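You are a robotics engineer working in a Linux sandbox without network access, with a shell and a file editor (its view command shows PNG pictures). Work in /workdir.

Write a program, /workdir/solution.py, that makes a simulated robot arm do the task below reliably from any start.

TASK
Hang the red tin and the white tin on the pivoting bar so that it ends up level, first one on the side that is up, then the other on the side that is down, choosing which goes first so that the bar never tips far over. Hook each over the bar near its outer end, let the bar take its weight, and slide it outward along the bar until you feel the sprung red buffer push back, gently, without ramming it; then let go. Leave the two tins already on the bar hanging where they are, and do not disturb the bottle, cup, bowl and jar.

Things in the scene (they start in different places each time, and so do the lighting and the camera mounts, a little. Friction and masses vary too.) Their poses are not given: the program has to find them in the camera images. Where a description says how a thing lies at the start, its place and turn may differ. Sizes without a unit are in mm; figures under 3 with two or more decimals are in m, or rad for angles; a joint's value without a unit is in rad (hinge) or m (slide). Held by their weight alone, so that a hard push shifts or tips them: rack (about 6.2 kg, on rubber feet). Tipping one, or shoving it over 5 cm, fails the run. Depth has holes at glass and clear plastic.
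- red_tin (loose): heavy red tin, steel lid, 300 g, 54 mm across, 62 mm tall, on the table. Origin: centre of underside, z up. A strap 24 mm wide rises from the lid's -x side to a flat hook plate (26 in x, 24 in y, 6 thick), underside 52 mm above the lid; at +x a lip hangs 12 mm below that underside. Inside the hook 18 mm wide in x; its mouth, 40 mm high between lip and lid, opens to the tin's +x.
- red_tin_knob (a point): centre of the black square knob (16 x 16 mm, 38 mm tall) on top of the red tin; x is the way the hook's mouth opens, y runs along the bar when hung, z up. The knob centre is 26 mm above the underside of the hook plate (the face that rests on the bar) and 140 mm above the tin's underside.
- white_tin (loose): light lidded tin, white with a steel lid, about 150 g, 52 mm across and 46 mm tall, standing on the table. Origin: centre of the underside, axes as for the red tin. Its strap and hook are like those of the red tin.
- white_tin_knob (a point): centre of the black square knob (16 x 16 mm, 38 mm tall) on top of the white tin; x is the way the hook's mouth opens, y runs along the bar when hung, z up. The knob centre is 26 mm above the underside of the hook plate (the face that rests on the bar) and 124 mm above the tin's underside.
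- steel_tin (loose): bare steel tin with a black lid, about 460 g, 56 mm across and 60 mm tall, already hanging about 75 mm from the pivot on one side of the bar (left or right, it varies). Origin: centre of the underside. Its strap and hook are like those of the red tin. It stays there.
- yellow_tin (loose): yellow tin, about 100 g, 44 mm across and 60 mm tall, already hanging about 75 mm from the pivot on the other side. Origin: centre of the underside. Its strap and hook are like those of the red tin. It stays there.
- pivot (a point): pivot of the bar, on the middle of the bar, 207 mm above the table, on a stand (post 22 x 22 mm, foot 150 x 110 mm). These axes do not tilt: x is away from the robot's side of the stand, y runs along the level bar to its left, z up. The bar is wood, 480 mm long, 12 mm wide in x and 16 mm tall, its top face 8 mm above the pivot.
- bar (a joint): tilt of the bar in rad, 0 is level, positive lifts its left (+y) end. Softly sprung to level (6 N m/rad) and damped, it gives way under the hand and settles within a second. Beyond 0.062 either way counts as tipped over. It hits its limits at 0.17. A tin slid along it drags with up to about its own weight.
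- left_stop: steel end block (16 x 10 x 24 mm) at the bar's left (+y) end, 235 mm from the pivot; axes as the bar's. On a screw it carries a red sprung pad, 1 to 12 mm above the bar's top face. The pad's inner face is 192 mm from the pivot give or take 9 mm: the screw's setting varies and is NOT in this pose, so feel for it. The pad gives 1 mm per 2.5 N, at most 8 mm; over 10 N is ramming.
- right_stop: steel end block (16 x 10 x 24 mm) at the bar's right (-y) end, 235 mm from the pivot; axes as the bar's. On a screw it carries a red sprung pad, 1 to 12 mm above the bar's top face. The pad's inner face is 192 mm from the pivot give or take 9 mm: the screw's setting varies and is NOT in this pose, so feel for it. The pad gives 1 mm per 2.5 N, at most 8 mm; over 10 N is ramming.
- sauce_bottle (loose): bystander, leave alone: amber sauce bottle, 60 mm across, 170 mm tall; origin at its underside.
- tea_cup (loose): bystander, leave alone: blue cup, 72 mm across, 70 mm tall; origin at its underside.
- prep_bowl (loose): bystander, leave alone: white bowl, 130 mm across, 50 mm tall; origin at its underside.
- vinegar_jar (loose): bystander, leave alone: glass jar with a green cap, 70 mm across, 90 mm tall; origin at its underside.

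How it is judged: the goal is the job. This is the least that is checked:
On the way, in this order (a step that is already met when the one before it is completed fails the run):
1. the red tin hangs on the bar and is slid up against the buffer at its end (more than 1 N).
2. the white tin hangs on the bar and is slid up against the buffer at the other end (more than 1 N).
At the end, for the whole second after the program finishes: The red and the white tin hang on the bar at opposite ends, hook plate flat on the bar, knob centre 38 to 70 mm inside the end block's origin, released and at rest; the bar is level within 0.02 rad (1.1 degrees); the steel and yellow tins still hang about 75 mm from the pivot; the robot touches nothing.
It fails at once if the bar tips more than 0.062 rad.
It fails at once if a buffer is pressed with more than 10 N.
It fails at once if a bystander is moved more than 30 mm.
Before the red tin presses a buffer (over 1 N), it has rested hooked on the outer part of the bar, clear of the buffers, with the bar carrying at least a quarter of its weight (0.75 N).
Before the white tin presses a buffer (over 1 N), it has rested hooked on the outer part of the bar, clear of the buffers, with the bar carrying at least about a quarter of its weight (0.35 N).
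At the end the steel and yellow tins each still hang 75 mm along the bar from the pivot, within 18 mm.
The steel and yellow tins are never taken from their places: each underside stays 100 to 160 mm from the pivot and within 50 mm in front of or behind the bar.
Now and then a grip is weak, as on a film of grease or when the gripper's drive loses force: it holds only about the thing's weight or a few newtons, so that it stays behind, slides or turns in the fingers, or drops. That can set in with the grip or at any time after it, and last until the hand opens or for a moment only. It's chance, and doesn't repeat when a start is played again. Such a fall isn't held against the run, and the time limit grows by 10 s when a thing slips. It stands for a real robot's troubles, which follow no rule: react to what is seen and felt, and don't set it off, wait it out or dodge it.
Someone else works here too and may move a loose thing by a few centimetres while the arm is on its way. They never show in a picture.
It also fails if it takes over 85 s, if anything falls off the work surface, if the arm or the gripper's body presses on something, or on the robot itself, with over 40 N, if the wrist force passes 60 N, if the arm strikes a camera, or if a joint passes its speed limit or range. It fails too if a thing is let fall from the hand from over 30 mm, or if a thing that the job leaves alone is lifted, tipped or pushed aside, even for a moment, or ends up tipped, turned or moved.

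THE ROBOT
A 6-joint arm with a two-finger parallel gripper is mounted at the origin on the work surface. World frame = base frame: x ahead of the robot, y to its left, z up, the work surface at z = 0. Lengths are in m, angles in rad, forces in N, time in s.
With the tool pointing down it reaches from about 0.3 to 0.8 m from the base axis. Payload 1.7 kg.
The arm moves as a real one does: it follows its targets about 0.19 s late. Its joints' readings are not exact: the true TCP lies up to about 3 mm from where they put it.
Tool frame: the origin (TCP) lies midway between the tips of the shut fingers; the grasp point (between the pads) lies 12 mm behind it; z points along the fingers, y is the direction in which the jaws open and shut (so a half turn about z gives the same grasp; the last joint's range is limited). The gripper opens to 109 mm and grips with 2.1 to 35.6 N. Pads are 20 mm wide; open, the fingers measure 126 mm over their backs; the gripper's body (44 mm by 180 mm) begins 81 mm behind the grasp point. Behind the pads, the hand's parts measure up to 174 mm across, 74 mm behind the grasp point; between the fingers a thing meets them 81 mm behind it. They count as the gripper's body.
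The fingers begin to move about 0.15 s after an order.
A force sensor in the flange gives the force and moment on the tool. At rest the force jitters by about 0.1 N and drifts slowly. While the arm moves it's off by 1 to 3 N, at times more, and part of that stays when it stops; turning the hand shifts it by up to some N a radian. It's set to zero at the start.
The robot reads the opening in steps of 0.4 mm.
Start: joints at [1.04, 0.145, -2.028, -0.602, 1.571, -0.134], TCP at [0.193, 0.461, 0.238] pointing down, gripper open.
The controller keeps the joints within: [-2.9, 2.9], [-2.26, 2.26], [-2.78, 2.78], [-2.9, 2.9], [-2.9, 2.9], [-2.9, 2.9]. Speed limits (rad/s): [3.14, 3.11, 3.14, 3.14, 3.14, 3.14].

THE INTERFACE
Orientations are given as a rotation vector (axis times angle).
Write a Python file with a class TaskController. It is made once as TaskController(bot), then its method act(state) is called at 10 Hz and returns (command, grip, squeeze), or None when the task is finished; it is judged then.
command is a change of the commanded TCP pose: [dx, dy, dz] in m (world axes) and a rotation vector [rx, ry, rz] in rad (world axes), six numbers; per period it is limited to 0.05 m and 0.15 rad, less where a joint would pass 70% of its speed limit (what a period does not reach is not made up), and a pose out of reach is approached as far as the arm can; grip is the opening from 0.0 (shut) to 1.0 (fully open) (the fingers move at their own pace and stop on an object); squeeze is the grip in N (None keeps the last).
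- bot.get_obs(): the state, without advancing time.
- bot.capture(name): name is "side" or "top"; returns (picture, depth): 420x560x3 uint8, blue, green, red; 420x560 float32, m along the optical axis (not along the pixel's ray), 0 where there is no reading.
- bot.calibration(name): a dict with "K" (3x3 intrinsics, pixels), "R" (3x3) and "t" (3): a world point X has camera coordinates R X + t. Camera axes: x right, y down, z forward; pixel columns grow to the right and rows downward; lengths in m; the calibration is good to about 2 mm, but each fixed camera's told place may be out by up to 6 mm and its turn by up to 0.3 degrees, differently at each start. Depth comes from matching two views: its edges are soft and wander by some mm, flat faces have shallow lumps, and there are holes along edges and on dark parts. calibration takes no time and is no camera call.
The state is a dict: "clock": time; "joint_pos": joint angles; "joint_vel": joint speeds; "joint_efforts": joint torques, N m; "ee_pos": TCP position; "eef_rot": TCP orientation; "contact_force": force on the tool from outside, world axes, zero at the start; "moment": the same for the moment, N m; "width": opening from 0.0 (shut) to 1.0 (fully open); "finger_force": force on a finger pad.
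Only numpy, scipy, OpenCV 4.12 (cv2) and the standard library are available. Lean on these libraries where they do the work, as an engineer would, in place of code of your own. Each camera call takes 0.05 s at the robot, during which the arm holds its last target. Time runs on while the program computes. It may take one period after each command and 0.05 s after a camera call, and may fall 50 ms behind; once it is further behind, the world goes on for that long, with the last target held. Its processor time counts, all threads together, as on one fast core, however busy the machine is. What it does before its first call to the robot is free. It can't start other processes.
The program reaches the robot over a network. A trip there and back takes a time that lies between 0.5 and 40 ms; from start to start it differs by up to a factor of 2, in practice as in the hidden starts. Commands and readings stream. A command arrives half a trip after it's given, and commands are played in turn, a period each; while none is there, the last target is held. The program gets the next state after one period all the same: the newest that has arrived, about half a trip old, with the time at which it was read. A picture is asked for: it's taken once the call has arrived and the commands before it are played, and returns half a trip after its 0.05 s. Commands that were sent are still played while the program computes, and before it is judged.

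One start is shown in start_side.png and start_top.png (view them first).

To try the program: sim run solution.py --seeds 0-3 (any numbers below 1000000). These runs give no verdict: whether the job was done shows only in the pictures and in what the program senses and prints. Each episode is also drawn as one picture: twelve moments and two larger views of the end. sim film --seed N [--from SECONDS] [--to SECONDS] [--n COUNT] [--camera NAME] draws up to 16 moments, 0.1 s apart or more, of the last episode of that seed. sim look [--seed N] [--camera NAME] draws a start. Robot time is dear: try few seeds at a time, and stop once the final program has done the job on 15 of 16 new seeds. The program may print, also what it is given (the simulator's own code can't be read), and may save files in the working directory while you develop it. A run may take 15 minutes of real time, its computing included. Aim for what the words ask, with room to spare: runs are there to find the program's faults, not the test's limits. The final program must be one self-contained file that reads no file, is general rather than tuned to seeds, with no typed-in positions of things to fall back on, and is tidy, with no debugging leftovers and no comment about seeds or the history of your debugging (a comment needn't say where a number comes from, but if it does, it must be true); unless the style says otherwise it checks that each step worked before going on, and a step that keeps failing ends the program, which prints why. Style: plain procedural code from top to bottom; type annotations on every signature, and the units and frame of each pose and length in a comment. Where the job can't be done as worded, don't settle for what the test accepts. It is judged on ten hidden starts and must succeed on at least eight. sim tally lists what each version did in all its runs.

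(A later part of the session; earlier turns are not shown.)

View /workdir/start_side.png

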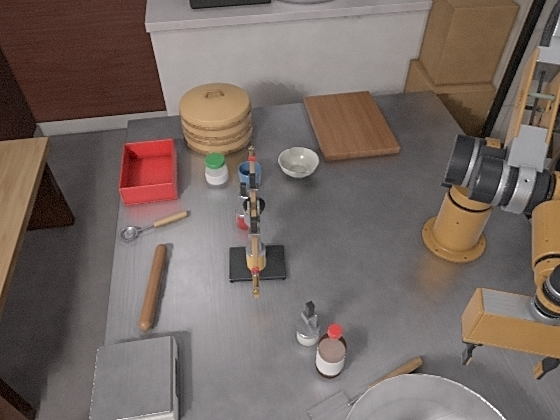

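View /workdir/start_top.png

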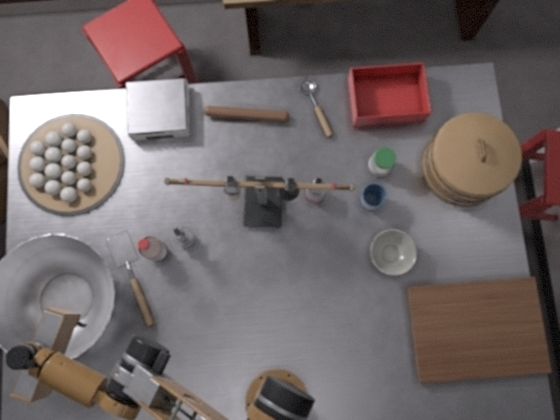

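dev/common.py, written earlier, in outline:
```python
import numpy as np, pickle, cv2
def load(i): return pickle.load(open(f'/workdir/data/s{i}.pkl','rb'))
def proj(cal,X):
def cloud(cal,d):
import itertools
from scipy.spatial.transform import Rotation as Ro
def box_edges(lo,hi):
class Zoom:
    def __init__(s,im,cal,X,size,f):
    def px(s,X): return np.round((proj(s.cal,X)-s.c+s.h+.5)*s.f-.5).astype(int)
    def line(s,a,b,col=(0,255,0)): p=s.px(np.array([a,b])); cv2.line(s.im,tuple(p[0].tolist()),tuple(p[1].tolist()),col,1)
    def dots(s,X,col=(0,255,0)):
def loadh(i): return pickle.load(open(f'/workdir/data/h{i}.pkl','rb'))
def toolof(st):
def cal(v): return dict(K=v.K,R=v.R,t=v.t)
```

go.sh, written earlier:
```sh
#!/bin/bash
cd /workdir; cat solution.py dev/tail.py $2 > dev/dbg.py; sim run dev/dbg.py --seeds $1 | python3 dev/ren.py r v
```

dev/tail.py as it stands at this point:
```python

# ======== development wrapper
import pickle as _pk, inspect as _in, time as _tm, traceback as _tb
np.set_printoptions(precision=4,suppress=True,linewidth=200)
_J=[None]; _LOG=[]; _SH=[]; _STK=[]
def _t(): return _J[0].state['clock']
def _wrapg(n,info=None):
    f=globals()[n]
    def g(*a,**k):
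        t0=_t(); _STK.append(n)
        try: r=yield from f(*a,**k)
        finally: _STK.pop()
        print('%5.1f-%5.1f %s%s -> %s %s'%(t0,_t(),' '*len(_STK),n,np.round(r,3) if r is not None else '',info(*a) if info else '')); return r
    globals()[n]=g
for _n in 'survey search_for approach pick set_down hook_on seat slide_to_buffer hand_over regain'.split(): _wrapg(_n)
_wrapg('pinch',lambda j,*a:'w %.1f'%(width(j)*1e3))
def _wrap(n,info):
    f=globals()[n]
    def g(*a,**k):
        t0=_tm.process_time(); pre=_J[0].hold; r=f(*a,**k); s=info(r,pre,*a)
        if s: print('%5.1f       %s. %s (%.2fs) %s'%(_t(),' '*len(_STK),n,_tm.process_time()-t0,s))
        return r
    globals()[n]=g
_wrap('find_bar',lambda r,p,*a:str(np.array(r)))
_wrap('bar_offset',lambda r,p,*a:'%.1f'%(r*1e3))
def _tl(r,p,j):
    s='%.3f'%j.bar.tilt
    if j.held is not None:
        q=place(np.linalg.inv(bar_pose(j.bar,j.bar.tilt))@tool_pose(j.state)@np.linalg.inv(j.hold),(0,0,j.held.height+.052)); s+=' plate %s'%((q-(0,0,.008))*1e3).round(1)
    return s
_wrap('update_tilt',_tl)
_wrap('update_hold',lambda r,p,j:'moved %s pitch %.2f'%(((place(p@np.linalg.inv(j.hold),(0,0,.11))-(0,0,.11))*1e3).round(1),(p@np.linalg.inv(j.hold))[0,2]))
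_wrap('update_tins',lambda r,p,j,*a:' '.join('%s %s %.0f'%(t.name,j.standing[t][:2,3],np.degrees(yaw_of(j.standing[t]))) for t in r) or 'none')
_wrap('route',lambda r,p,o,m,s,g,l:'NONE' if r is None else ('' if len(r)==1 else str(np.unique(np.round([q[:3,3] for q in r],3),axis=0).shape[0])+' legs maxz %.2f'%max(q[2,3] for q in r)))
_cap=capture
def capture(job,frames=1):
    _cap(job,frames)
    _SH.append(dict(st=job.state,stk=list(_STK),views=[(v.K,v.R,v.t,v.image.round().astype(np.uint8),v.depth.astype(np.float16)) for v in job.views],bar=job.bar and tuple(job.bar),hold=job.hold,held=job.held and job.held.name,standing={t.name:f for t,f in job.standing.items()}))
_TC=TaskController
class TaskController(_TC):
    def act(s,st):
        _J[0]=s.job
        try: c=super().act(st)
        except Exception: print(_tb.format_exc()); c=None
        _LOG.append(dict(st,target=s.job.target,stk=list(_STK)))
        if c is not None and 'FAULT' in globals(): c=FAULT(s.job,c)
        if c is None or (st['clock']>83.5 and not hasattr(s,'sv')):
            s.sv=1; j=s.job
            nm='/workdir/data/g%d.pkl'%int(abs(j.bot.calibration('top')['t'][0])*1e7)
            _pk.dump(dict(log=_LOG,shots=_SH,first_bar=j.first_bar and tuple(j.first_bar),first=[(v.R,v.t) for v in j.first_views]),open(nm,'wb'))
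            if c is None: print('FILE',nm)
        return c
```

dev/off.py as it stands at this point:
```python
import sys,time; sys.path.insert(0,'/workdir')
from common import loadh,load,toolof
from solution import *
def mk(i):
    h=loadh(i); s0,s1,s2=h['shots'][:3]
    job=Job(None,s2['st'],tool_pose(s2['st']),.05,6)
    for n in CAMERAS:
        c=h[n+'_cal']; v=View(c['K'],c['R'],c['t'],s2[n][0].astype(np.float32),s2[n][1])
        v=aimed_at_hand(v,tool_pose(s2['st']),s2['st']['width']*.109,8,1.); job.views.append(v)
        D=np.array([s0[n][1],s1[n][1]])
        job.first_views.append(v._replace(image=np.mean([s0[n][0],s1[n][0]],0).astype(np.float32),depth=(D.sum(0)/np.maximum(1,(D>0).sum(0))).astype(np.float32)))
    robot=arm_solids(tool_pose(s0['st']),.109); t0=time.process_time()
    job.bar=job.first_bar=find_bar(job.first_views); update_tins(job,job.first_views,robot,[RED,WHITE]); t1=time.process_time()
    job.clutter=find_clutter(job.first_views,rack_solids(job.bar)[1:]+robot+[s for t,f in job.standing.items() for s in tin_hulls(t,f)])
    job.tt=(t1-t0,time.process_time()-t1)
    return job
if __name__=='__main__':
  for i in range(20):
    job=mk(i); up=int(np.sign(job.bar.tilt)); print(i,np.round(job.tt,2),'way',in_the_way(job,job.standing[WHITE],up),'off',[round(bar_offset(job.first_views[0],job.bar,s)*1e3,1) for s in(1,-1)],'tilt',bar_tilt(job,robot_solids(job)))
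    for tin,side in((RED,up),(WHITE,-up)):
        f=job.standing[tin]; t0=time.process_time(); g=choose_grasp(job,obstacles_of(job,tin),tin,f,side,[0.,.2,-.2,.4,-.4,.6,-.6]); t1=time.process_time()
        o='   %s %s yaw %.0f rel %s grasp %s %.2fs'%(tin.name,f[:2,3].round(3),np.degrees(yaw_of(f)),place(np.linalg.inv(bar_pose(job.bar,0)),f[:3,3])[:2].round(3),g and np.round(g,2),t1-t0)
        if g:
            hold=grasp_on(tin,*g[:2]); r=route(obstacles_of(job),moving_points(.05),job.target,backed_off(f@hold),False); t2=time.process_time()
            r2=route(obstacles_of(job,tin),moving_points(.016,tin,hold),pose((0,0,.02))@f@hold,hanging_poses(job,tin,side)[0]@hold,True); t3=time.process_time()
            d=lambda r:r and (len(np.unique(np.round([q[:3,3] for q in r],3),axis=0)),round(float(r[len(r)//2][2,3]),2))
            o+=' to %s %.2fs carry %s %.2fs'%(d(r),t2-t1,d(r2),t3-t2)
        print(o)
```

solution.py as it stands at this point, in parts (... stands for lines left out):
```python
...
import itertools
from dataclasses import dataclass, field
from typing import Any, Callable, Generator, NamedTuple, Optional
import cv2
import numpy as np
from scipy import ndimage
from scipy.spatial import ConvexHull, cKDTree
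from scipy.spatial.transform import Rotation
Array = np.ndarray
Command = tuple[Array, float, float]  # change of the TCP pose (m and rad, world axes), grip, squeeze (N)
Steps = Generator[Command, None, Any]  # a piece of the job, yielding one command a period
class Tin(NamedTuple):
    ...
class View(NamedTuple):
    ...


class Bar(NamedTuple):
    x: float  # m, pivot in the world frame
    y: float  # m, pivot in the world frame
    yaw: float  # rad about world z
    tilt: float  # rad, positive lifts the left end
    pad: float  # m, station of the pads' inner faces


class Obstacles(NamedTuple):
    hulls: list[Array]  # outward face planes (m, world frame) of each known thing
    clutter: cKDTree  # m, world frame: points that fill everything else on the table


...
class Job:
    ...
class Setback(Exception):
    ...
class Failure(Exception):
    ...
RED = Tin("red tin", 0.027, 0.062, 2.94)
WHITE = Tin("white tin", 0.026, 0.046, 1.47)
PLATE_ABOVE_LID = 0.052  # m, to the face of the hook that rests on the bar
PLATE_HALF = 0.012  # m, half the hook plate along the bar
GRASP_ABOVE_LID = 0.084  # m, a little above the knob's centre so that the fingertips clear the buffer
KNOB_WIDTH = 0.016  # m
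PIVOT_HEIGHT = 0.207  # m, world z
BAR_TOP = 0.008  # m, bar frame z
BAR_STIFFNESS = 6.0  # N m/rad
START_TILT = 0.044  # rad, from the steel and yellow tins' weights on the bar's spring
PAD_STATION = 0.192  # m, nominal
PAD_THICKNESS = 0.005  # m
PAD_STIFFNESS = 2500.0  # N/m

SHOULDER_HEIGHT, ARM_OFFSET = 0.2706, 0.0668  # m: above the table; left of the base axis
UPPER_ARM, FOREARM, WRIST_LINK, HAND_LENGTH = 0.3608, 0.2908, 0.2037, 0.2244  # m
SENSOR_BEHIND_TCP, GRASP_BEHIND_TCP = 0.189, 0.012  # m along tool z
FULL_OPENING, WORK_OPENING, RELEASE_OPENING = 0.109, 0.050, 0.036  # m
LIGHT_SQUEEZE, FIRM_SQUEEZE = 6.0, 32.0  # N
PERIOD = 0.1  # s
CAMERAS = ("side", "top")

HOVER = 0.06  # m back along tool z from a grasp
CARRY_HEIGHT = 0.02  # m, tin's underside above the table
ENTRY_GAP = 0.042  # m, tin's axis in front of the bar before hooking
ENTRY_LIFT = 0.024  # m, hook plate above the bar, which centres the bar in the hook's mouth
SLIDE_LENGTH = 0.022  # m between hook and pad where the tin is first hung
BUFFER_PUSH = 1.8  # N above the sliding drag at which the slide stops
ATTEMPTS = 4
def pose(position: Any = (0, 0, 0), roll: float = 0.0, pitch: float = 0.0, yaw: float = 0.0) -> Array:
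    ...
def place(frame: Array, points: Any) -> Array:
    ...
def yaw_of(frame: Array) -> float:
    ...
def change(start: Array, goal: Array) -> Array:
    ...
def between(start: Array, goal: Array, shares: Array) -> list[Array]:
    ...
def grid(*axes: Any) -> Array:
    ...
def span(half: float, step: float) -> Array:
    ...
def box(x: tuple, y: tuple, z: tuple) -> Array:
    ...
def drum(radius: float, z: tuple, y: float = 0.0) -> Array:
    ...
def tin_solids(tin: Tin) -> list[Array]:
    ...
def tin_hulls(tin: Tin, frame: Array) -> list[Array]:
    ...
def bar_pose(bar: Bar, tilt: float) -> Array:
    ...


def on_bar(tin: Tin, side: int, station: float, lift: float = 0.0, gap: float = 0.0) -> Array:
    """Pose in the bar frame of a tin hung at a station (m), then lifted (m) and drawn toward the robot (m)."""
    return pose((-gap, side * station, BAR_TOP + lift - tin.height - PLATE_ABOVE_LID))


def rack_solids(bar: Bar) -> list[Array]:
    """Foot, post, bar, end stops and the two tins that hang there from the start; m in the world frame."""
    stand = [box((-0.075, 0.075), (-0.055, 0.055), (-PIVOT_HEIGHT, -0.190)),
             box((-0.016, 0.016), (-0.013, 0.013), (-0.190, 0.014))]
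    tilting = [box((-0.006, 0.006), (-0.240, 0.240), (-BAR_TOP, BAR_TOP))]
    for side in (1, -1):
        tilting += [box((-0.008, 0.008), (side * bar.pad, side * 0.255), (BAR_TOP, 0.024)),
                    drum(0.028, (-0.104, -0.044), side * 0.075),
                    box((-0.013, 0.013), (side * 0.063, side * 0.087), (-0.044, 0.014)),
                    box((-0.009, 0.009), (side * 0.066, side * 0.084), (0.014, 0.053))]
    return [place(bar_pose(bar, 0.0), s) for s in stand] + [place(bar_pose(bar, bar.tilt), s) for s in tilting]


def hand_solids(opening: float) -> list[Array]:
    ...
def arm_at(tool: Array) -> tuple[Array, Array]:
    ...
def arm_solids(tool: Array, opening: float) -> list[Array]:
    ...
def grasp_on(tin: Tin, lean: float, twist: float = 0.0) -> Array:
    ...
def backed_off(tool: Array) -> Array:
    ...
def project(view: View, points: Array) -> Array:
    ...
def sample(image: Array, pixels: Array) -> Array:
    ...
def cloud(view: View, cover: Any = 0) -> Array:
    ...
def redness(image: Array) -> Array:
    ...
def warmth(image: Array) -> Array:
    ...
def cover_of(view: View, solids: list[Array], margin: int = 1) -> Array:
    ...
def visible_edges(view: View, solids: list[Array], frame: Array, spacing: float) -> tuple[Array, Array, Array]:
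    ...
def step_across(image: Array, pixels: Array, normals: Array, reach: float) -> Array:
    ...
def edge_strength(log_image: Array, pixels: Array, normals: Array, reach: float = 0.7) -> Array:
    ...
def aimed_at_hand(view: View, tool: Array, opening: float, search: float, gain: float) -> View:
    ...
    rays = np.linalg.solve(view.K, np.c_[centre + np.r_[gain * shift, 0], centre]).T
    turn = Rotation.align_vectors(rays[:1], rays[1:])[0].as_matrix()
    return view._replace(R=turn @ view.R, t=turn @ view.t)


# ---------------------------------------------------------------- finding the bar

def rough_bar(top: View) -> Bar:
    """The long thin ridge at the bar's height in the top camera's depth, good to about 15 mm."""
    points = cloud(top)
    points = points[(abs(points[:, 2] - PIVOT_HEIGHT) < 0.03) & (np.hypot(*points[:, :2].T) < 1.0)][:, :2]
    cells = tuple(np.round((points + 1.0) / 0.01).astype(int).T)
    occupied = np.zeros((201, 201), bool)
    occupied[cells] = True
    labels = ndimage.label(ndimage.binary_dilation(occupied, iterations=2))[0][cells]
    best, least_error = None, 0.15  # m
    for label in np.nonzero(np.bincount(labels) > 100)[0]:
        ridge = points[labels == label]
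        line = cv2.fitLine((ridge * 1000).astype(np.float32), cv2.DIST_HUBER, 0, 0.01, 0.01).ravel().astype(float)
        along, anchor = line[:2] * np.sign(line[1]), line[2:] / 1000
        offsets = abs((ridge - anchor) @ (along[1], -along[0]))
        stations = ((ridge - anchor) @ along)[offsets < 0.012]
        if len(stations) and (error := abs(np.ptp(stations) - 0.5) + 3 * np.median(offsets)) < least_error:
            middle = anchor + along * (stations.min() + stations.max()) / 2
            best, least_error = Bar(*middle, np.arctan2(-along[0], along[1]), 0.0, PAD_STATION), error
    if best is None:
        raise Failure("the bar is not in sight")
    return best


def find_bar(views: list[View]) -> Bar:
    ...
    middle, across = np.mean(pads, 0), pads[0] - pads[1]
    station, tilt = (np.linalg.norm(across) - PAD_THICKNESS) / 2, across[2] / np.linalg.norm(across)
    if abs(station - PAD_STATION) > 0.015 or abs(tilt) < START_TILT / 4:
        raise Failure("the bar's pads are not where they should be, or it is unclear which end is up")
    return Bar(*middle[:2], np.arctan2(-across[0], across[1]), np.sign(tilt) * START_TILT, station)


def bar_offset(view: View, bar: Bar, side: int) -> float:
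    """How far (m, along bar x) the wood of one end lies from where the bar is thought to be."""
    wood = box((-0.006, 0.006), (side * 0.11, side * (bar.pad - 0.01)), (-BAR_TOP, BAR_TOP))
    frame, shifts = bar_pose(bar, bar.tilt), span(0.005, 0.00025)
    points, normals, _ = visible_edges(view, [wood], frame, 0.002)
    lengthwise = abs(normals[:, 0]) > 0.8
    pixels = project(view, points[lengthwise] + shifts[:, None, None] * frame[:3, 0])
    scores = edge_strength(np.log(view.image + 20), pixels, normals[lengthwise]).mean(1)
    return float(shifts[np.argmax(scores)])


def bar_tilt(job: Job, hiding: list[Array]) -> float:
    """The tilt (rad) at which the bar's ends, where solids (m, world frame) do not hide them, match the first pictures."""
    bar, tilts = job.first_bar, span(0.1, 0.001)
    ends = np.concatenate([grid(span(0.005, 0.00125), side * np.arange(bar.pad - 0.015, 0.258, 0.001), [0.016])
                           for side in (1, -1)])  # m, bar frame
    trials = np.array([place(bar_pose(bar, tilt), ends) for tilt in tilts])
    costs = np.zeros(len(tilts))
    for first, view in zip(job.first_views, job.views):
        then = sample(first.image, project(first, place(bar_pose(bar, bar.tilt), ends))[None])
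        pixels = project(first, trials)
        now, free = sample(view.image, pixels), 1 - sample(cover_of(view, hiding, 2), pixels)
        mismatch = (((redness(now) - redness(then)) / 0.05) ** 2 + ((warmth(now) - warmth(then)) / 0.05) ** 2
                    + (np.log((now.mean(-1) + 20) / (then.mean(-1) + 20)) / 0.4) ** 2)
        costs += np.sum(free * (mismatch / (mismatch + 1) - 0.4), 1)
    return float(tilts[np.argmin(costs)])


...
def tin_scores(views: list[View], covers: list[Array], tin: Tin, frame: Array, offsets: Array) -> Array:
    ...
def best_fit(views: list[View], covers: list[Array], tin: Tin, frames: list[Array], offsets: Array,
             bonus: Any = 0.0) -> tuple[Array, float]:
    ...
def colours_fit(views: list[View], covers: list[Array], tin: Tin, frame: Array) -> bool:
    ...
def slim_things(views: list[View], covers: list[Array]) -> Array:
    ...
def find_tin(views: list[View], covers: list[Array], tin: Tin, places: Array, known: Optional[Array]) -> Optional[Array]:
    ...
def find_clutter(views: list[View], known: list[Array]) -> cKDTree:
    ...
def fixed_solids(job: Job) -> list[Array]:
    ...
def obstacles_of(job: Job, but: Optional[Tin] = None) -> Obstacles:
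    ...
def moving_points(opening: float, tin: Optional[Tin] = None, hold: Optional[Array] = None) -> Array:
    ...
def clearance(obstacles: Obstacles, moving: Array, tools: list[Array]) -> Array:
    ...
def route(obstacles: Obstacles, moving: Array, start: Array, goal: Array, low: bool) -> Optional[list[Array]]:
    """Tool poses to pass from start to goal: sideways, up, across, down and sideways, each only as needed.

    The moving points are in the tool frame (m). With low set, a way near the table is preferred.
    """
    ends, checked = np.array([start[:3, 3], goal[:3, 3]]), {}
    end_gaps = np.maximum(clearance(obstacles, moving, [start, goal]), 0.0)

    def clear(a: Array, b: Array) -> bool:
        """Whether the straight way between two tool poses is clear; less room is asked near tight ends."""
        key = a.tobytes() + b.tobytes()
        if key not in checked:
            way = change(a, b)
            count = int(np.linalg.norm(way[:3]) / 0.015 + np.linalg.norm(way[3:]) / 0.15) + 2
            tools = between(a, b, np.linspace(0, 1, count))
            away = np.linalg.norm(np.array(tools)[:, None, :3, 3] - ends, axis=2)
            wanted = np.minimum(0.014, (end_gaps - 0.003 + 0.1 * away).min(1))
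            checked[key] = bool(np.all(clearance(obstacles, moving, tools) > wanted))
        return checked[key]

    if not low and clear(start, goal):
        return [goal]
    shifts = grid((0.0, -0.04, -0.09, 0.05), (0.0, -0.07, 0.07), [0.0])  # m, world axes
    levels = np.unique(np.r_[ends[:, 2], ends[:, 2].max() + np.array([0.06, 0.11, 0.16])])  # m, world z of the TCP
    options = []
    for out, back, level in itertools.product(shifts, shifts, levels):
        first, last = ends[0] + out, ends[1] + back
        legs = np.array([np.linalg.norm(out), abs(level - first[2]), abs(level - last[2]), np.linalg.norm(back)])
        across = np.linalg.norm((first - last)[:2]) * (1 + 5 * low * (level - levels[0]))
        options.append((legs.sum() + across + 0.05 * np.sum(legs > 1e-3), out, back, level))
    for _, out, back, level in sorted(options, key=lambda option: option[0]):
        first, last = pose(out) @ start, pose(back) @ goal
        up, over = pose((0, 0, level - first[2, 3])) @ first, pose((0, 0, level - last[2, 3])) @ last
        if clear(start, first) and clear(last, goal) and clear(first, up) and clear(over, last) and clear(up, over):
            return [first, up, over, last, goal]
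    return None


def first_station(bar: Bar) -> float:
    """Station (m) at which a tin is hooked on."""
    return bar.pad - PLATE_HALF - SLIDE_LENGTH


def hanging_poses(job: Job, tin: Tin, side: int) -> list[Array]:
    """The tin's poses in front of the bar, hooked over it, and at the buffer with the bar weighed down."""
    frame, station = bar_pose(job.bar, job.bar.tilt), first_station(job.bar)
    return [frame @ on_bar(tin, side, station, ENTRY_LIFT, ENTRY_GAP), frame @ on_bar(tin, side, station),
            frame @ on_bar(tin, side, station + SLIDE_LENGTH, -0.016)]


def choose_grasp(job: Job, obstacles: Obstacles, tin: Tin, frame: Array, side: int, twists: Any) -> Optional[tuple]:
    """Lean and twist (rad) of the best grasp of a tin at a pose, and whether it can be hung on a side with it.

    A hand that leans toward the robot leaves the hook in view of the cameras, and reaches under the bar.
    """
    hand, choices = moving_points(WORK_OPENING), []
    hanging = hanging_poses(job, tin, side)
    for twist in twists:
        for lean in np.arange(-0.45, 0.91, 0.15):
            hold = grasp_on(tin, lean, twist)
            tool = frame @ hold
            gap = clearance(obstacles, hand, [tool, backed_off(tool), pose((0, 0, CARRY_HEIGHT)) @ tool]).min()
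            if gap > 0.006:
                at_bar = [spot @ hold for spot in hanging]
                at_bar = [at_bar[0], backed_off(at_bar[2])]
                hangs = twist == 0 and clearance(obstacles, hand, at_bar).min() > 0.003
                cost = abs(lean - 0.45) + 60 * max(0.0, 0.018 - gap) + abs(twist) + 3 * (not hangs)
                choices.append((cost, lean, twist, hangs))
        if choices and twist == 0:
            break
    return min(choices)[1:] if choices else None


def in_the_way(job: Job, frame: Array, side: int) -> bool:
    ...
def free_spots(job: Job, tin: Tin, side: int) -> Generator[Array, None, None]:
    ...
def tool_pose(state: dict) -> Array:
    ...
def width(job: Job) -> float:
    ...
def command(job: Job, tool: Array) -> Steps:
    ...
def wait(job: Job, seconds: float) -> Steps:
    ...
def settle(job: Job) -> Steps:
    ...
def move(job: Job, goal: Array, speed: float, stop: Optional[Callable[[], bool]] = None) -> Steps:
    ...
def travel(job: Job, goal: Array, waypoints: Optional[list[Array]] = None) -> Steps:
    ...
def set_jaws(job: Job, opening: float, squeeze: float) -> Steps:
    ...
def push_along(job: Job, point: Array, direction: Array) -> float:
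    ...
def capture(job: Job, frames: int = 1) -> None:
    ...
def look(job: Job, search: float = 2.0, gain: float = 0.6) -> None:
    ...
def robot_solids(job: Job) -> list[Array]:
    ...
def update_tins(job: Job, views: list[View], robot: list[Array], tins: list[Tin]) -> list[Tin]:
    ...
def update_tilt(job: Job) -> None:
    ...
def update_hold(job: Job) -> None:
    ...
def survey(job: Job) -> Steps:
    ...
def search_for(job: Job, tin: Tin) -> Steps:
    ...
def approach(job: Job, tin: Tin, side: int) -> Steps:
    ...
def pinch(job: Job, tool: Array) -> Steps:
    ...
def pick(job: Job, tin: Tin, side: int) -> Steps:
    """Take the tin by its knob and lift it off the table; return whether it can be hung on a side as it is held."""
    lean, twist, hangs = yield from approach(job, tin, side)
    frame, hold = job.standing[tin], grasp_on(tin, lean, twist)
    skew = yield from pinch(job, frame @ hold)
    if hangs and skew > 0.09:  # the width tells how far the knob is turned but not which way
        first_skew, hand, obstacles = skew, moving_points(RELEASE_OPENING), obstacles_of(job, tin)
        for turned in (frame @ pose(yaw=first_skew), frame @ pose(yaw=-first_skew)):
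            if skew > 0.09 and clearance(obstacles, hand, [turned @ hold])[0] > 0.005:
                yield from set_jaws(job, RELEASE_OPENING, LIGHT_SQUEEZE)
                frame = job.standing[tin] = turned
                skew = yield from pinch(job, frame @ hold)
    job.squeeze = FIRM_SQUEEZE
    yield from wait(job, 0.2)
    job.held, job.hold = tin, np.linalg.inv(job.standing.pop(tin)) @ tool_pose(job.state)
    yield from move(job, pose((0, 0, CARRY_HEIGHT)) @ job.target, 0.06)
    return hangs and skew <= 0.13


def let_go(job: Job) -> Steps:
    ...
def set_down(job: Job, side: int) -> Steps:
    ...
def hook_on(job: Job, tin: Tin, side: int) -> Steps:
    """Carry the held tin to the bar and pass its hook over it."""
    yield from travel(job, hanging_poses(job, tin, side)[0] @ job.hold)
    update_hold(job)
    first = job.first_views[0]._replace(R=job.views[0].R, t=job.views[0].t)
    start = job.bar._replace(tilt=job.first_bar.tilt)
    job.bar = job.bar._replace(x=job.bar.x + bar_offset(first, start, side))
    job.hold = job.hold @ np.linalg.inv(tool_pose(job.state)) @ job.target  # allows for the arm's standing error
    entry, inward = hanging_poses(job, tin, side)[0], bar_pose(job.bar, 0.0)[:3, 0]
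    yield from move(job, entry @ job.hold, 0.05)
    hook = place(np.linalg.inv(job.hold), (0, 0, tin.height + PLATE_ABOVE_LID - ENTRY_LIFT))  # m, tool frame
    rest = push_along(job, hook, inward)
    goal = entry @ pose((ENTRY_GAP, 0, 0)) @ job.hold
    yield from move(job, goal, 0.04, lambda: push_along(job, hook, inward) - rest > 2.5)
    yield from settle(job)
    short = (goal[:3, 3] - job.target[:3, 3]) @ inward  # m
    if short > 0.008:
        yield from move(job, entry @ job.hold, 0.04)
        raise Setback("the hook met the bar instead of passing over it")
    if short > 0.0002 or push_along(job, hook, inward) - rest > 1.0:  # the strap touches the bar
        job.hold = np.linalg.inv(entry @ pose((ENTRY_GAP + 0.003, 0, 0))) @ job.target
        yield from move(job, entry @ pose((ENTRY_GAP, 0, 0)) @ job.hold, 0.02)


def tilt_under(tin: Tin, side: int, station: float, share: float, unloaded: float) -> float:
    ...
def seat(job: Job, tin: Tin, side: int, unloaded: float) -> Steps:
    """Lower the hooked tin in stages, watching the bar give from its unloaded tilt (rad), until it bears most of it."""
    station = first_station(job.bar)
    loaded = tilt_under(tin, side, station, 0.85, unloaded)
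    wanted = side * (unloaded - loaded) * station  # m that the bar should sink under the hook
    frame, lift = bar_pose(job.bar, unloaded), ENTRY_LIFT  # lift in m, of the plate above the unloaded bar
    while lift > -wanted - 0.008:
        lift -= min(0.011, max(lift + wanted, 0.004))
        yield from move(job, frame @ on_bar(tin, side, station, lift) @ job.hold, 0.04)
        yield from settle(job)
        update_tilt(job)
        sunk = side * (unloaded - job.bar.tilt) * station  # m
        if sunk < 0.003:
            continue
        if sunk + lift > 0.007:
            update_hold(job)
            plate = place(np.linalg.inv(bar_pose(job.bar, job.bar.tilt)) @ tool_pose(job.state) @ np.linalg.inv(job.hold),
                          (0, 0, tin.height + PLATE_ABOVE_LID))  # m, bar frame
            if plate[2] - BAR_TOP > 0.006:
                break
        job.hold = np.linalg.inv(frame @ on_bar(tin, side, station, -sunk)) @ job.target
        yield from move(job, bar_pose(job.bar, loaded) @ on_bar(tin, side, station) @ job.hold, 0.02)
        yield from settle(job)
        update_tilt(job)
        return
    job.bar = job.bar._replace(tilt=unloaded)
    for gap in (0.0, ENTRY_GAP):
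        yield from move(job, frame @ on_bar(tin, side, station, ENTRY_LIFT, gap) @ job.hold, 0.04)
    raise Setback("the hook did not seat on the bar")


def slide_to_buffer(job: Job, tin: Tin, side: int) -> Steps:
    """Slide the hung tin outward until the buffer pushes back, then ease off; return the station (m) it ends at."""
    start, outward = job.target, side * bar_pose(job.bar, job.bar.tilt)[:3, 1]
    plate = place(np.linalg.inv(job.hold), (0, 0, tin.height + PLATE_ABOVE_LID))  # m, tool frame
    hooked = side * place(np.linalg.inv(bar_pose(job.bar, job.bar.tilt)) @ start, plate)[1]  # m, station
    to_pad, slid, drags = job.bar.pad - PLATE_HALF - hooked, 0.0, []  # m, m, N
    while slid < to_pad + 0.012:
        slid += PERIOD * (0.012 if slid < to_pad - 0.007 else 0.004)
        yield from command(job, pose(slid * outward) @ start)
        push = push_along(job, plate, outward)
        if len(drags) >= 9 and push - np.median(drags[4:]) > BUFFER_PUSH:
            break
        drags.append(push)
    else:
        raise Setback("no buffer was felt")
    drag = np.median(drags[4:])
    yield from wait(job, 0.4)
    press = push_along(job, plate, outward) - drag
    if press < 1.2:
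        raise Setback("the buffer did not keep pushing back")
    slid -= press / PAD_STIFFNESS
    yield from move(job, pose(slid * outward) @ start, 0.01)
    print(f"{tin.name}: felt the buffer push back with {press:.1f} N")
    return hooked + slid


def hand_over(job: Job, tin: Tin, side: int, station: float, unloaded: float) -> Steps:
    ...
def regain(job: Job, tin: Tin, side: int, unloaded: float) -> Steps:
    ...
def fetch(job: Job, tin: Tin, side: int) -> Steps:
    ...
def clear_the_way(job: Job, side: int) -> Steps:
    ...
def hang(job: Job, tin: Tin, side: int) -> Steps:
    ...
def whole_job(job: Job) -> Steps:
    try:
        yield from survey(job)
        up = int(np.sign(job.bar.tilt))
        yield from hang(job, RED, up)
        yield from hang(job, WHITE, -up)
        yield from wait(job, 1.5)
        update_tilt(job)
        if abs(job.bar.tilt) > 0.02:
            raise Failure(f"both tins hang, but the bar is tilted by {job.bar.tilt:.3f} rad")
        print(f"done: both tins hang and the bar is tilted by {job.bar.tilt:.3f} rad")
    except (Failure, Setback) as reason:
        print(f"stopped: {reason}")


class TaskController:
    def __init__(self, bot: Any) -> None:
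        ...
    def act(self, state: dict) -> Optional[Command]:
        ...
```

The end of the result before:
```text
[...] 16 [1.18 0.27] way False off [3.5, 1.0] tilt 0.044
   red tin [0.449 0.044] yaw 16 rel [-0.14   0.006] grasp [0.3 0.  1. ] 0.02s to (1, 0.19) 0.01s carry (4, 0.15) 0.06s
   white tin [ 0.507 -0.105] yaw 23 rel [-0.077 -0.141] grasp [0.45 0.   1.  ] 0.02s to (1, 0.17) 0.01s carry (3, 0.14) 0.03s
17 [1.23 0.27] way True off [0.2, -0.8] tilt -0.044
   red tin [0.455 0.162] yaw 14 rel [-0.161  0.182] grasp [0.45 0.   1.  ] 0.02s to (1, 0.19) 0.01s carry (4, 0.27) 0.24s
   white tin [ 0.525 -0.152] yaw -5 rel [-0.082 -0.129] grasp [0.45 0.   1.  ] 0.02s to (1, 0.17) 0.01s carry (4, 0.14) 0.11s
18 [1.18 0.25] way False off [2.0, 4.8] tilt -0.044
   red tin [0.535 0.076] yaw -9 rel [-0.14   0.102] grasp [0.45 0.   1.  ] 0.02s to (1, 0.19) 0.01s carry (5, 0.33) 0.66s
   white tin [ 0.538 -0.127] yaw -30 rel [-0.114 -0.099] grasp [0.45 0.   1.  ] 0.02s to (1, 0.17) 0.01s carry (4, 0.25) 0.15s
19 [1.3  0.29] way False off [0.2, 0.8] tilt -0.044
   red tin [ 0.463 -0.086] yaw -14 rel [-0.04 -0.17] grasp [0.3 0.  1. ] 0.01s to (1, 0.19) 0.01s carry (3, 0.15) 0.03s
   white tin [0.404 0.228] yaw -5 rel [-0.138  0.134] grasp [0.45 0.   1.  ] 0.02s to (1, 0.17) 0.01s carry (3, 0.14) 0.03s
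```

```bash
cd /workdir/dev; cat > t8.py <<'E'
from off import *
from common import Zoom,cal
T=[]
for i in (2,3,16,18,14):
    job=mk(i); b=job.bar; F=bar_pose(b,b.tilt); t=[]
    for side in(1,-1):
      for v in job.first_views:
        z=Zoom(v.image,cal(v),place(F,(0,side*.165,0)),(31,41),12)
        z.dots(visible_edges(v,[box((-.006,.006),(side*.11,side*.18),(-.008,.008)),box((-.008,.008),(side*b.pad,side*(b.pad+.005)),(.009,.02))],F,.004)[0]); t.append(z.im)
    T.append(np.vstack(t))
cv2.imwrite('a.png',np.hstack(T))
E
python3 t8.py
```

View /workdir/dev/a.png

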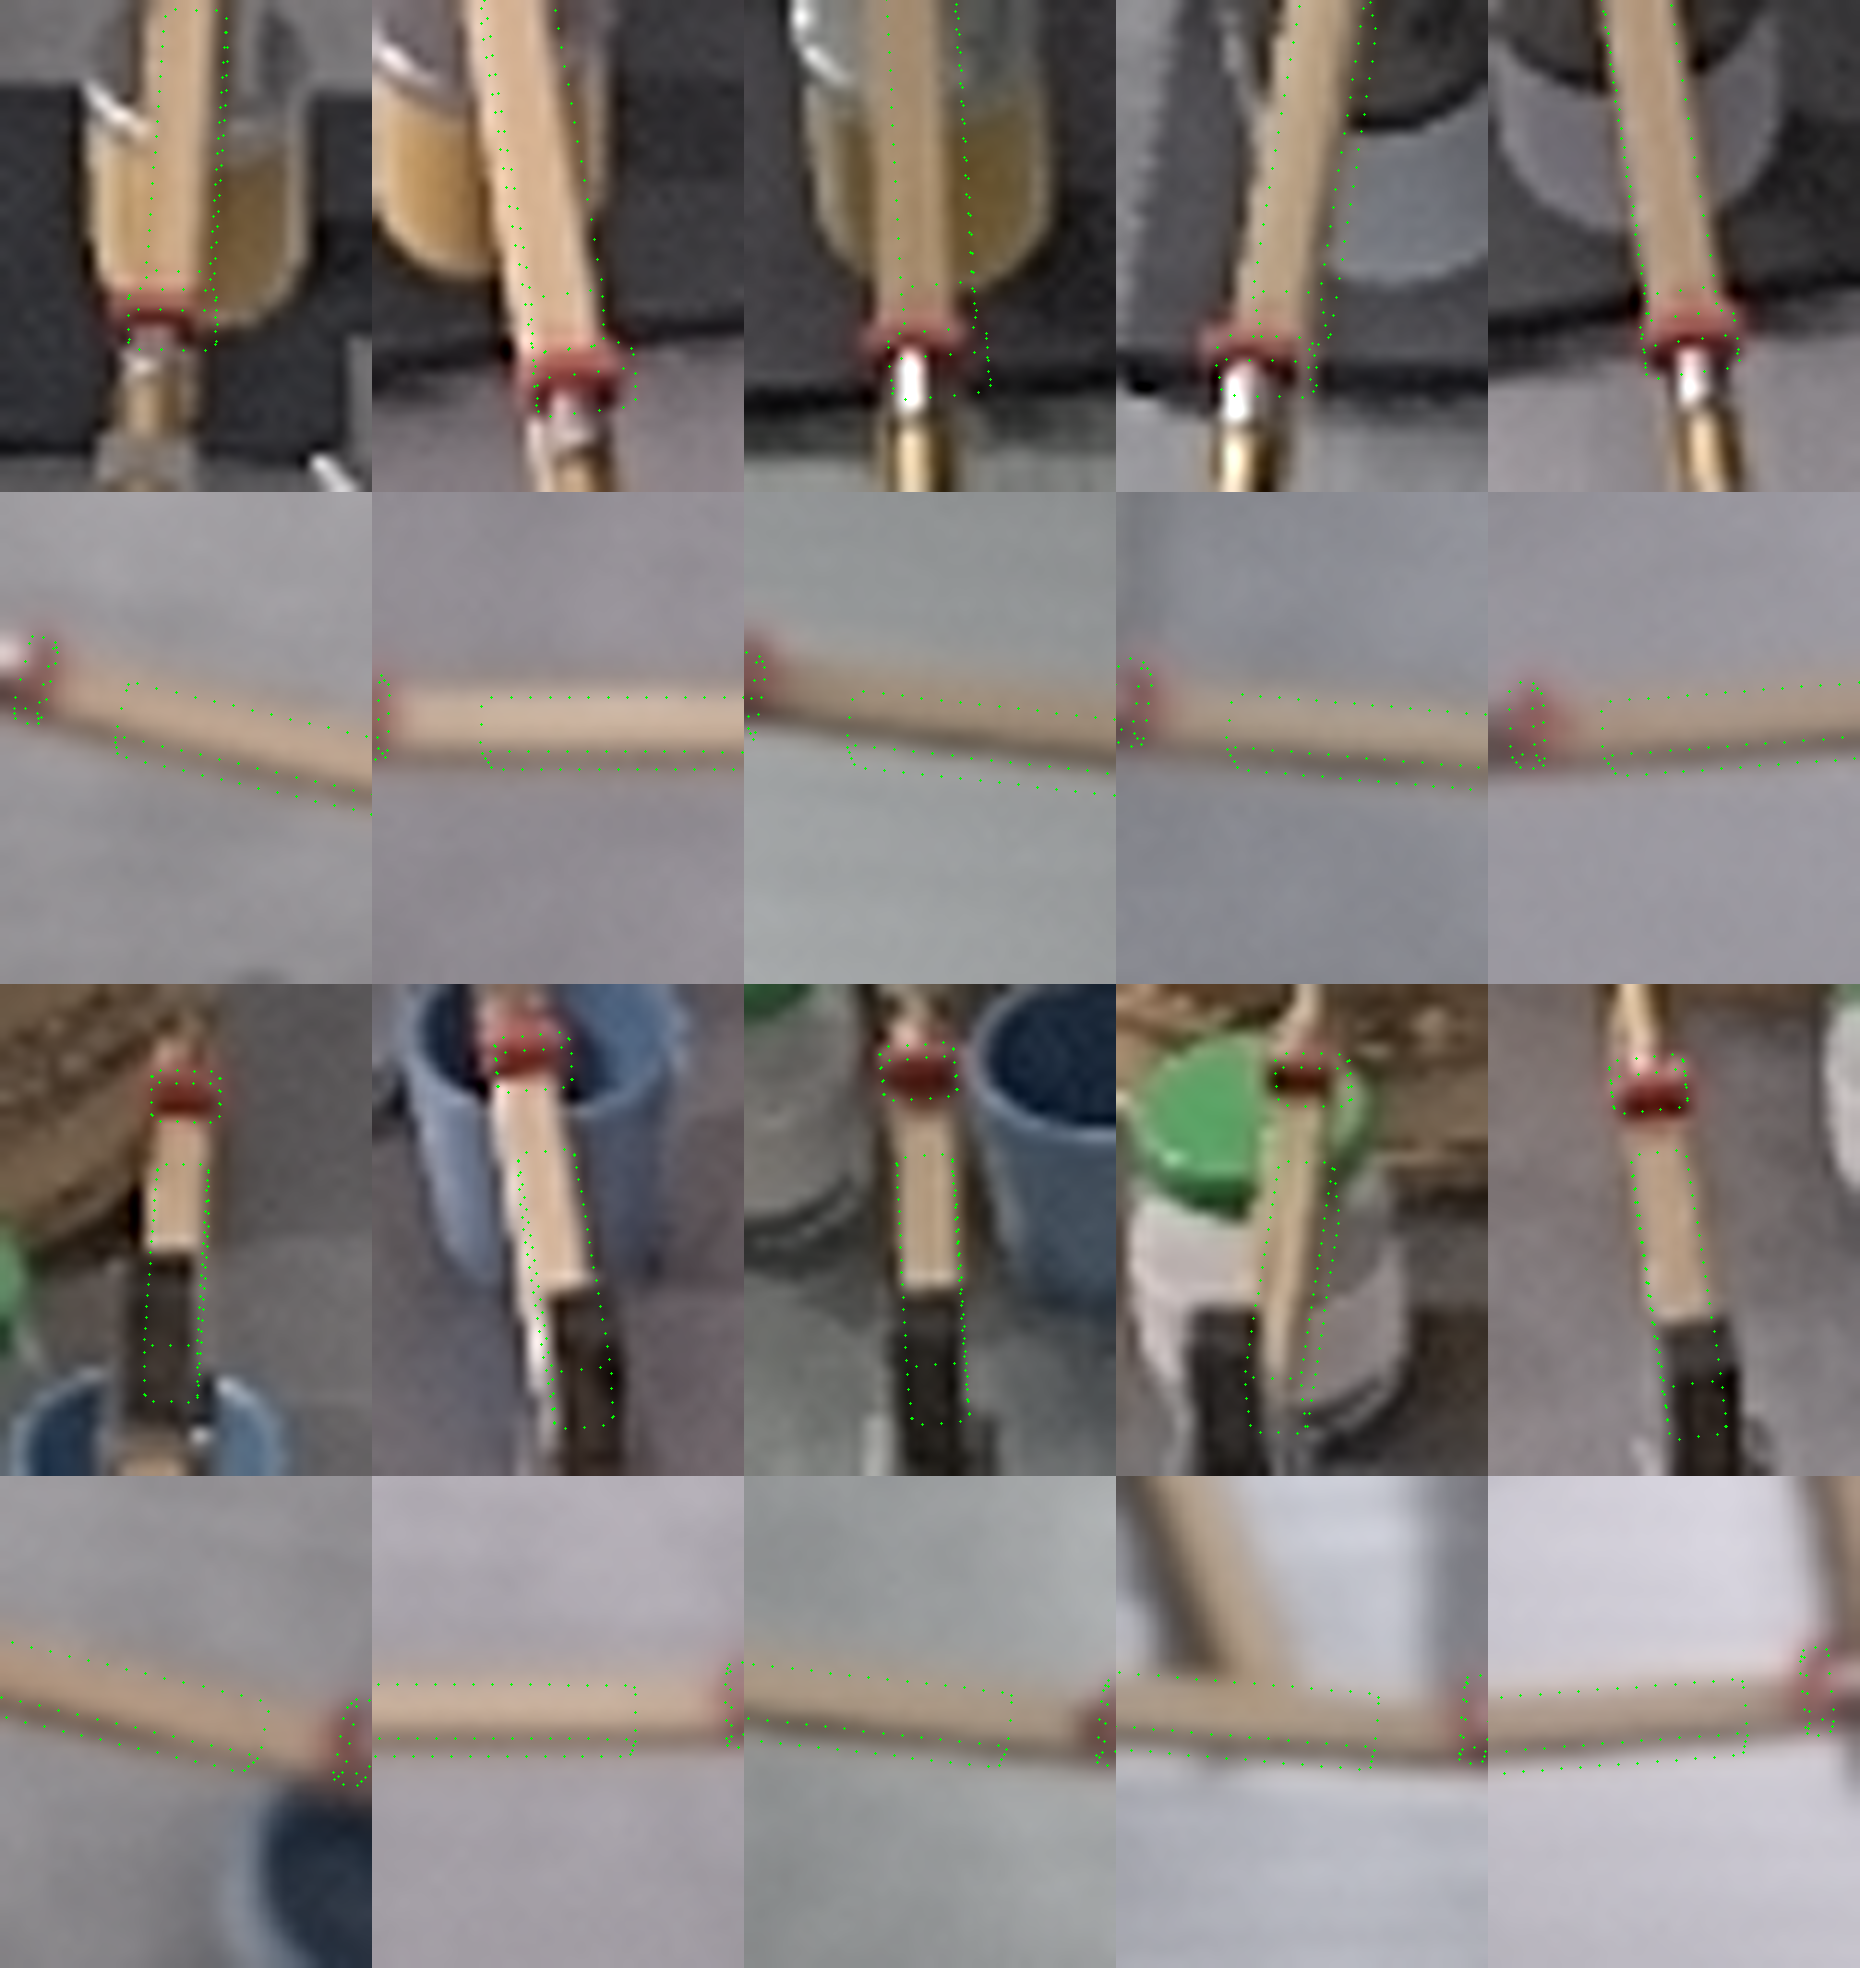

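```bash
cd /workdir; cat > dev/ed.py <<'E'
class Ed:
    def __init__(s,f='/workdir/solution.py'): s.f=f; s.s=open(f).read()
    def r(s,a,b,n=1):
        assert s.s.count(a)>=1,('missing',a)
        assert n==0 or s.s.count(a)==n,(s.s.count(a),a)
        s.s=s.s.replace(a,b)
    def fn(s,name,new):
        a=s.s.index('def '+name+'('); b=s.s.index('\n\n\n',a); s.s=s.s[:a]+new.strip('\n')+s.s[b:]
    def w(s): open(s.f,'w').write(s.s)
E
cd dev; python3 - <<'E'
from ed import Ed
e=Ed()
e.r("    pad: float  # m, station of the pads' inner faces\n","    pads: dict[int, float]  # m, station of the pad's inner face on each side\n    light_side: int  # where the yellow tin hangs, which is up at the start\n")
e.r("(side * bar.pad, side * 0.255)","(side * bar.pads[side], side * 0.255)")
e.r("drum(0.028, (-0.104","drum(0.022 if side == bar.light_side else 0.028, (-0.104")
e.r("    stand = [box((-0.075, 0.075), (-0.055, 0.055), (-PIVOT_HEIGHT, -0.190)),\n             box((-0.016, 0.016), (-0.013, 0.013), (-0.190, 0.014))]","    stand = [foot_solid(), box((-0.016, 0.016), (-0.013, 0.013), (-0.190, 0.014))]")
e.r("def rack_solids(",'''def foot_solid() -> Array:
    """The stand's foot; m in the frame of the level bar."""
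    return box((-0.075, 0.075), (-0.055, 0.055), (-PIVOT_HEIGHT, -0.190))


def rack_solids(''')
e.r("def rough_bar(top: View) -> Bar:\n    \"\"\"The long thin ridge at the bar's height in the top camera's depth, good to about 15 mm.","def rough_bar(top: View) -> Array:\n    \"\"\"Pose of the level bar, good to about 15 mm: the long thin ridge at its height in the top camera's depth.")
e.r("Bar(*middle, np.arctan2(-along[0], along[1]), 0.0, PAD_STATION), error","pose((*middle, PIVOT_HEIGHT), yaw=np.arctan2(-along[0], along[1])), error")
e.fn('find_bar','''
def edge_shift(view: View, solid: Array, frame: Array, axis: int, search: float) -> float:
    """How far (m), within a search range (m), a prism given in a frame lies along one of that frame's axes."""
    shifts = span(search, 0.00025)
    points, normals, _ = visible_edges(view, [solid], frame, 0.002)
    pixels = project(view, points + shifts[:, None, None] * frame[:3, axis])
    way = pixels[-1, 0] - pixels[0, 0]
    crossed = abs(normals @ way) > 0.8 * np.linalg.norm(way)
    scores = edge_strength(np.log(view.image + 20), pixels[:, crossed], normals[crossed]).mean(1)
    return float(shifts[np.argmax(scores)])


def wood_shift(view: View, bar: Bar, side: int) -> float:
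    """How far (m, along bar x) the wood next to one pad lies from where the bar is thought to be."""
    wood = box((-0.006, 0.006), (side * 0.145, side * (bar.pads[side] - 0.004)), (-BAR_TOP, BAR_TOP))
    return edge_shift(view, wood, bar_pose(bar, bar.tilt), 0, 0.006)


def find_bar(views: list[View]) -> Bar:
    """The bar at the start: its two red pads triangulated, then the edges of the foot and the wood."""
    rough, spots, pads = rough_bar(views[1]), [], {}
    for view in views:
        red = np.clip(redness(view.image), 0, 0.4)
        spots.append(cv2.GaussianBlur(cv2.morphologyEx(red, cv2.MORPH_TOPHAT, np.ones((9, 9), np.uint8)), (0, 0), 1.2))
    for side in (1, -1):
        pads[side] = place(rough, (0, side * (PAD_STATION + PAD_THICKNESS / 2), BAR_TOP + 0.0065))  # m, world frame
        for half, step in (((0.014, 0.036, 0.018), 0.002), ((0.002, 0.002, 0.002), 0.0005)):
            trials = pads[side] + grid(*(span(reach, step) for reach in half))
            scores = np.prod([sample(spot, project(view, trials[:, None])) for view, spot in zip(views, spots)], 0)
            pads[side] = trials[np.argmax(scores)]
    across, middle = pads[1] - pads[-1], (pads[1] + pads[-1]) / 2
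    station, slope = (np.linalg.norm(across) - PAD_THICKNESS) / 2, across[2] / np.linalg.norm(across)
    if abs(station - PAD_STATION) > 0.015 or abs(slope) < START_TILT / 4:
        raise Failure("the bar's pads are not where they should be, or it is unclear which end is up")
    yaw, up = np.arctan2(-across[0], across[1]), int(np.sign(slope))
    level = pose((*middle[:2], PIVOT_HEIGHT), yaw=yaw)
    along = edge_shift(views[1], foot_solid(), level, 1, 0.012)
    bar = Bar(*place(level, (0, along, 0))[:2], yaw, up * START_TILT, {1: station - along, -1: station + along}, up)
    left, right = (wood_shift(views[0], bar, side) for side in (1, -1))
    return bar._replace(x=bar.x + (left + right) / 2, yaw=yaw + (right - left) / (2 * 0.165))
''')
a=e.s.index('def bar_offset('); e.s=e.s[:a]+e.s[e.s.index('def bar_tilt('):]
e.r("np.arange(bar.pad - 0.015,","np.arange(bar.pads[side] - 0.015,")
e.r("def first_station(bar: Bar) -> float:\n    \"\"\"Station (m) at which a tin is hooked on.\"\"\"\n    return bar.pad -","def first_station(bar: Bar, side: int) -> float:\n    \"\"\"Station (m) at which a tin is hooked on.\"\"\"\n    return bar.pads[side] -")
e.r("first_station(job.bar)","first_station(job.bar, side)",0)
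e.r("job.bar.pad - PLATE","job.bar.pads[side] - PLATE")
e.r("bar_offset(first","wood_shift(first")
e.r("FULL_OPENING, WORK_OPENING, RELEASE_OPENING = 0.109, 0.050, 0.036","FULL_OPENING, WORK_OPENING = 0.109, 0.036")
e.r("RELEASE_OPENING","WORK_OPENING",0)
e.r("np.array([0.06, 0.11, 0.16])","np.array([0.05, 0.10, 0.15, 0.20])")
e.r("        up = int(np.sign(job.bar.tilt))\n        yield from hang(job, RED, up)\n        yield from hang(job, WHITE, -up)","        yield from hang(job, RED, job.bar.light_side)\n        yield from hang(job, WHITE, -job.bar.light_side)")
e.w()
e=Ed('tail.py'); e.r("str(np.array(r))","str(np.array(r[:4]))+str(np.array(list(r.pads.values())))"); e.r("'bar_offset'","'wood_shift'"); e.w()
e=Ed('off.py'); e.r('bar_offset','wood_shift'); e.r("'tilt',bar_tilt(job,robot_solids(job))","np.round(list(job.bar.pads.values()),3)"); e.r('moving_points(.05)','moving_points(.036)'); e.w()
E
OMP_NUM_THREADS=1 python3 off.py | grep -E "way|None|-0.45"; ./go.sh 7; ./go.sh 0
```

```text
0 [1.25 0.24] way False off [0.0, 0.5] [0.197 0.193]
1 [1.31 0.23] way True off [0.2, 0.0] [0.195 0.191]
2 [1.26 0.23] way False off [0.0, -0.2] [0.198 0.192]
3 [1.24 0.26] way False off [0.0, 0.2] [0.201 0.198]
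4 [1.18 0.23] way False off [-0.2, 0.5] [0.195 0.196]
   white tin [ 0.595 -0.044] yaw 9 rel [ 0.026 -0.15 ] grasp [-0.45 -0.2   0.  ] 0.08s to (3, 0.31) 0.05s carry None 0.30s
5 [1.17 0.23] way False off [0.0, 0.0] [0.191 0.2  ]
6 [1.31 0.26] way True off [0.0, -0.2] [0.202 0.192]
7 [1.34 0.29] way False off [0.0, 0.0] [0.187 0.189]
8 [1.19 0.22] way False off [0.0, 0.0] [0.191 0.201]
9 [1.02 0.21] way False off [-0.8, 0.0] [0.198 0.199]
10 [0.88 0.19] way False off [0.0, 0.0] [0.195 0.199]
11 [1.02 0.2 ] way False off [0.0, 0.0] [0.201 0.192]
   red tin [0.554 0.114] yaw 9 rel [0.027 0.203] grasp [-0.45  0.    1.  ] 0.01s to (3, 0.31) 0.03s carry None 0.32s
12 [1.05 0.25] way False off [0.0, 0.0] [0.185 0.201]
13 [1.22 0.22] way False off [0.0, 0.0] [0.193 0.193]
   white tin [0.451 0.005] yaw -16 rel [-0.207  0.012] grasp [0.3 0.  1. ] 0.02s to (1, 0.18) 0.01s carry None 0.11s
14 [1.39 0.25] way False off [0.0, 0.0] [0.201 0.184]
15 [1.16 0.19] way False off [0.8, 0.0] [0.19  0.194]
16 [0.95 0.25] way False off [0.0, 0.0] [0.199 0.199]
17 [0.93 0.21] way True off [0.0, 0.0] [0.191 0.189]
18 [1.27 0.28] way False off [0.2, 0.0] [0.2   0.196]
19 [1.03 0.25] way False off [0.0, 0.0] [0.2   0.188]
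seed 7: ran (9.37 s, 1.29 s of it while the program computed)
  peaks (forces smoothed over 0.04 s; joint_speed as a share of its limit): {'wrist_N': 3.47, 'joint_speed': 0.29}
  printed:
      2.8        . wood_shift (0.00s) 2.0
      2.8        . wood_shift (0.00s) 2.3
      2.8        . find_bar (0.07s) [ 0.6779 -0.0509 -0.0657  0.044 ][0.1875 0.1895]
      2.8        . update_tins (1.18s) red tin [0.5535 0.0658] 25 white tin [ 0.3972 -0.1645] -11
      0.0-  2.8 survey ->  
      5.5         . update_tins (0.17s) red tin [0.5535 0.0658] 25 white tin [ 0.3982 -0.1635] -11
      2.8-  5.5  approach -> [0.45 0.   1.  ] 
      5.5-  7.5  pinch -> 0.006 w 15.9
    Traceback (most recent call last):
    numpy._core._exceptions._UFuncOutputCastingError: Cannot cast ufunc 'multiply' output from dtype('float64') to dtype('bool') with casting rule 'same_kind'
    
    During handling of the above exception, another exception occurred:
    
    Traceback (most recent call last):
      File "/workdir/dev/dbg.py", line 1188, in act
        try: c=super().act(st)
               ~~~~~~~~~~~^^^^
      File "/workdir/dev/dbg.py", line 1145, in act
        return next(self.steps, None)
      File "/workdir/dev/dbg.py", line 1126, in whole_job
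        yield from hang(job, RED, job.bar.light_side)
      File "/workdir/dev/dbg.py", line 1110, in hang
        yield from fetch(job, tin, side)
      File "/workdir/dev/dbg.py", line 1077, in fetch
        if (yield from pick(job, tin, side)):
            ^^^^^^^^^^^^^^^^^^^^^^^^^^^^^^^
      File "/workdir/dev/dbg.py", line 1158, in g
        print('%5.1f-%5.1f %s%s -> %s %s'%(t0,_t(),' '*len(_STK),n,np.round(r,3) if r is not None else '',info(*a) if info else '')); return r
                                                                   ~~~~~~~~^^^^^
    numpy._core._exceptions._UFuncOutputCastingError: Cannot cast ufunc 'multiply' output from dtype('float64') to dtype('bool') with casting rule 'same_kind'
    
seed 7 drawn, picture: /workdir/pics/film_52_7.png
1 run
seed 0: ran (9.25 s, 0.95 s of it while the program computed)
  peaks (forces smoothed over 0.04 s; joint_speed as a share of its limit): {'wrist_N': 3.53, 'joint_speed': 0.28}
  printed:
      2.8        . wood_shift (0.00s) 1.0
      2.8        . wood_shift (0.00s) 1.5
      2.8        . find_bar (0.07s) [ 0.5962 -0.1103 -0.1322  0.044 ][0.1972 0.1937]
      2.8        . update_tins (1.16s) red tin [0.3792 0.2098] 14 white tin [ 0.4432 -0.1955] 34
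      0.0-  2.8 survey ->  
      5.3         . update_tins (0.19s) red tin [0.3792 0.2128] 14 white tin [ 0.4432 -0.1945] 34
      2.8-  5.3  approach -> [0.3 0.  1. ] 
      5.3-  7.3  pinch -> 0.054 w 16.6
    Traceback (most recent call last):
    numpy._core._exceptions._UFuncOutputCastingError: Cannot cast ufunc 'multiply' output from dtype('float64') to dtype('bool') with casting rule 'same_kind'
    
    During handling of the above exception, another exception occurred:
    
    Traceback (most recent call last):
      File "/workdir/dev/dbg.py", line 1188, in act
        try: c=super().act(st)
               ~~~~~~~~~~~^^^^
      File "/workdir/dev/dbg.py", line 1145, in act
        return next(self.steps, None)
      File "/workdir/dev/dbg.py", line 1126, in whole_job
        yield from hang(job, RED, job.bar.light_side)
      File "/workdir/dev/dbg.py", line 1110, in hang
        yield from fetch(job, tin, side)
      File "/workdir/dev/dbg.py", line 1077, in fetch
        if (yield from pick(job, tin, side)):
            ^^^^^^^^^^^^^^^^^^^^^^^^^^^^^^^
      File "/workdir/dev/dbg.py", line 1158, in g
        print('%5.1f-%5.1f %s%s -> %s %s'%(t0,_t(),' '*len(_STK),n,np.round(r,3) if r is not None else '',info(*a) if info else '')); return r
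                                                                   ~~~~~~~~^^^^^
    numpy._core._exceptions._UFuncOutputCastingError: Cannot cast ufunc 'multiply' output from dtype('float64') to dtype('bool') with casting rule 'same_kind'
    
seed 0 drawn, picture: /workdir/pics/film_53_0.png
1 run
```

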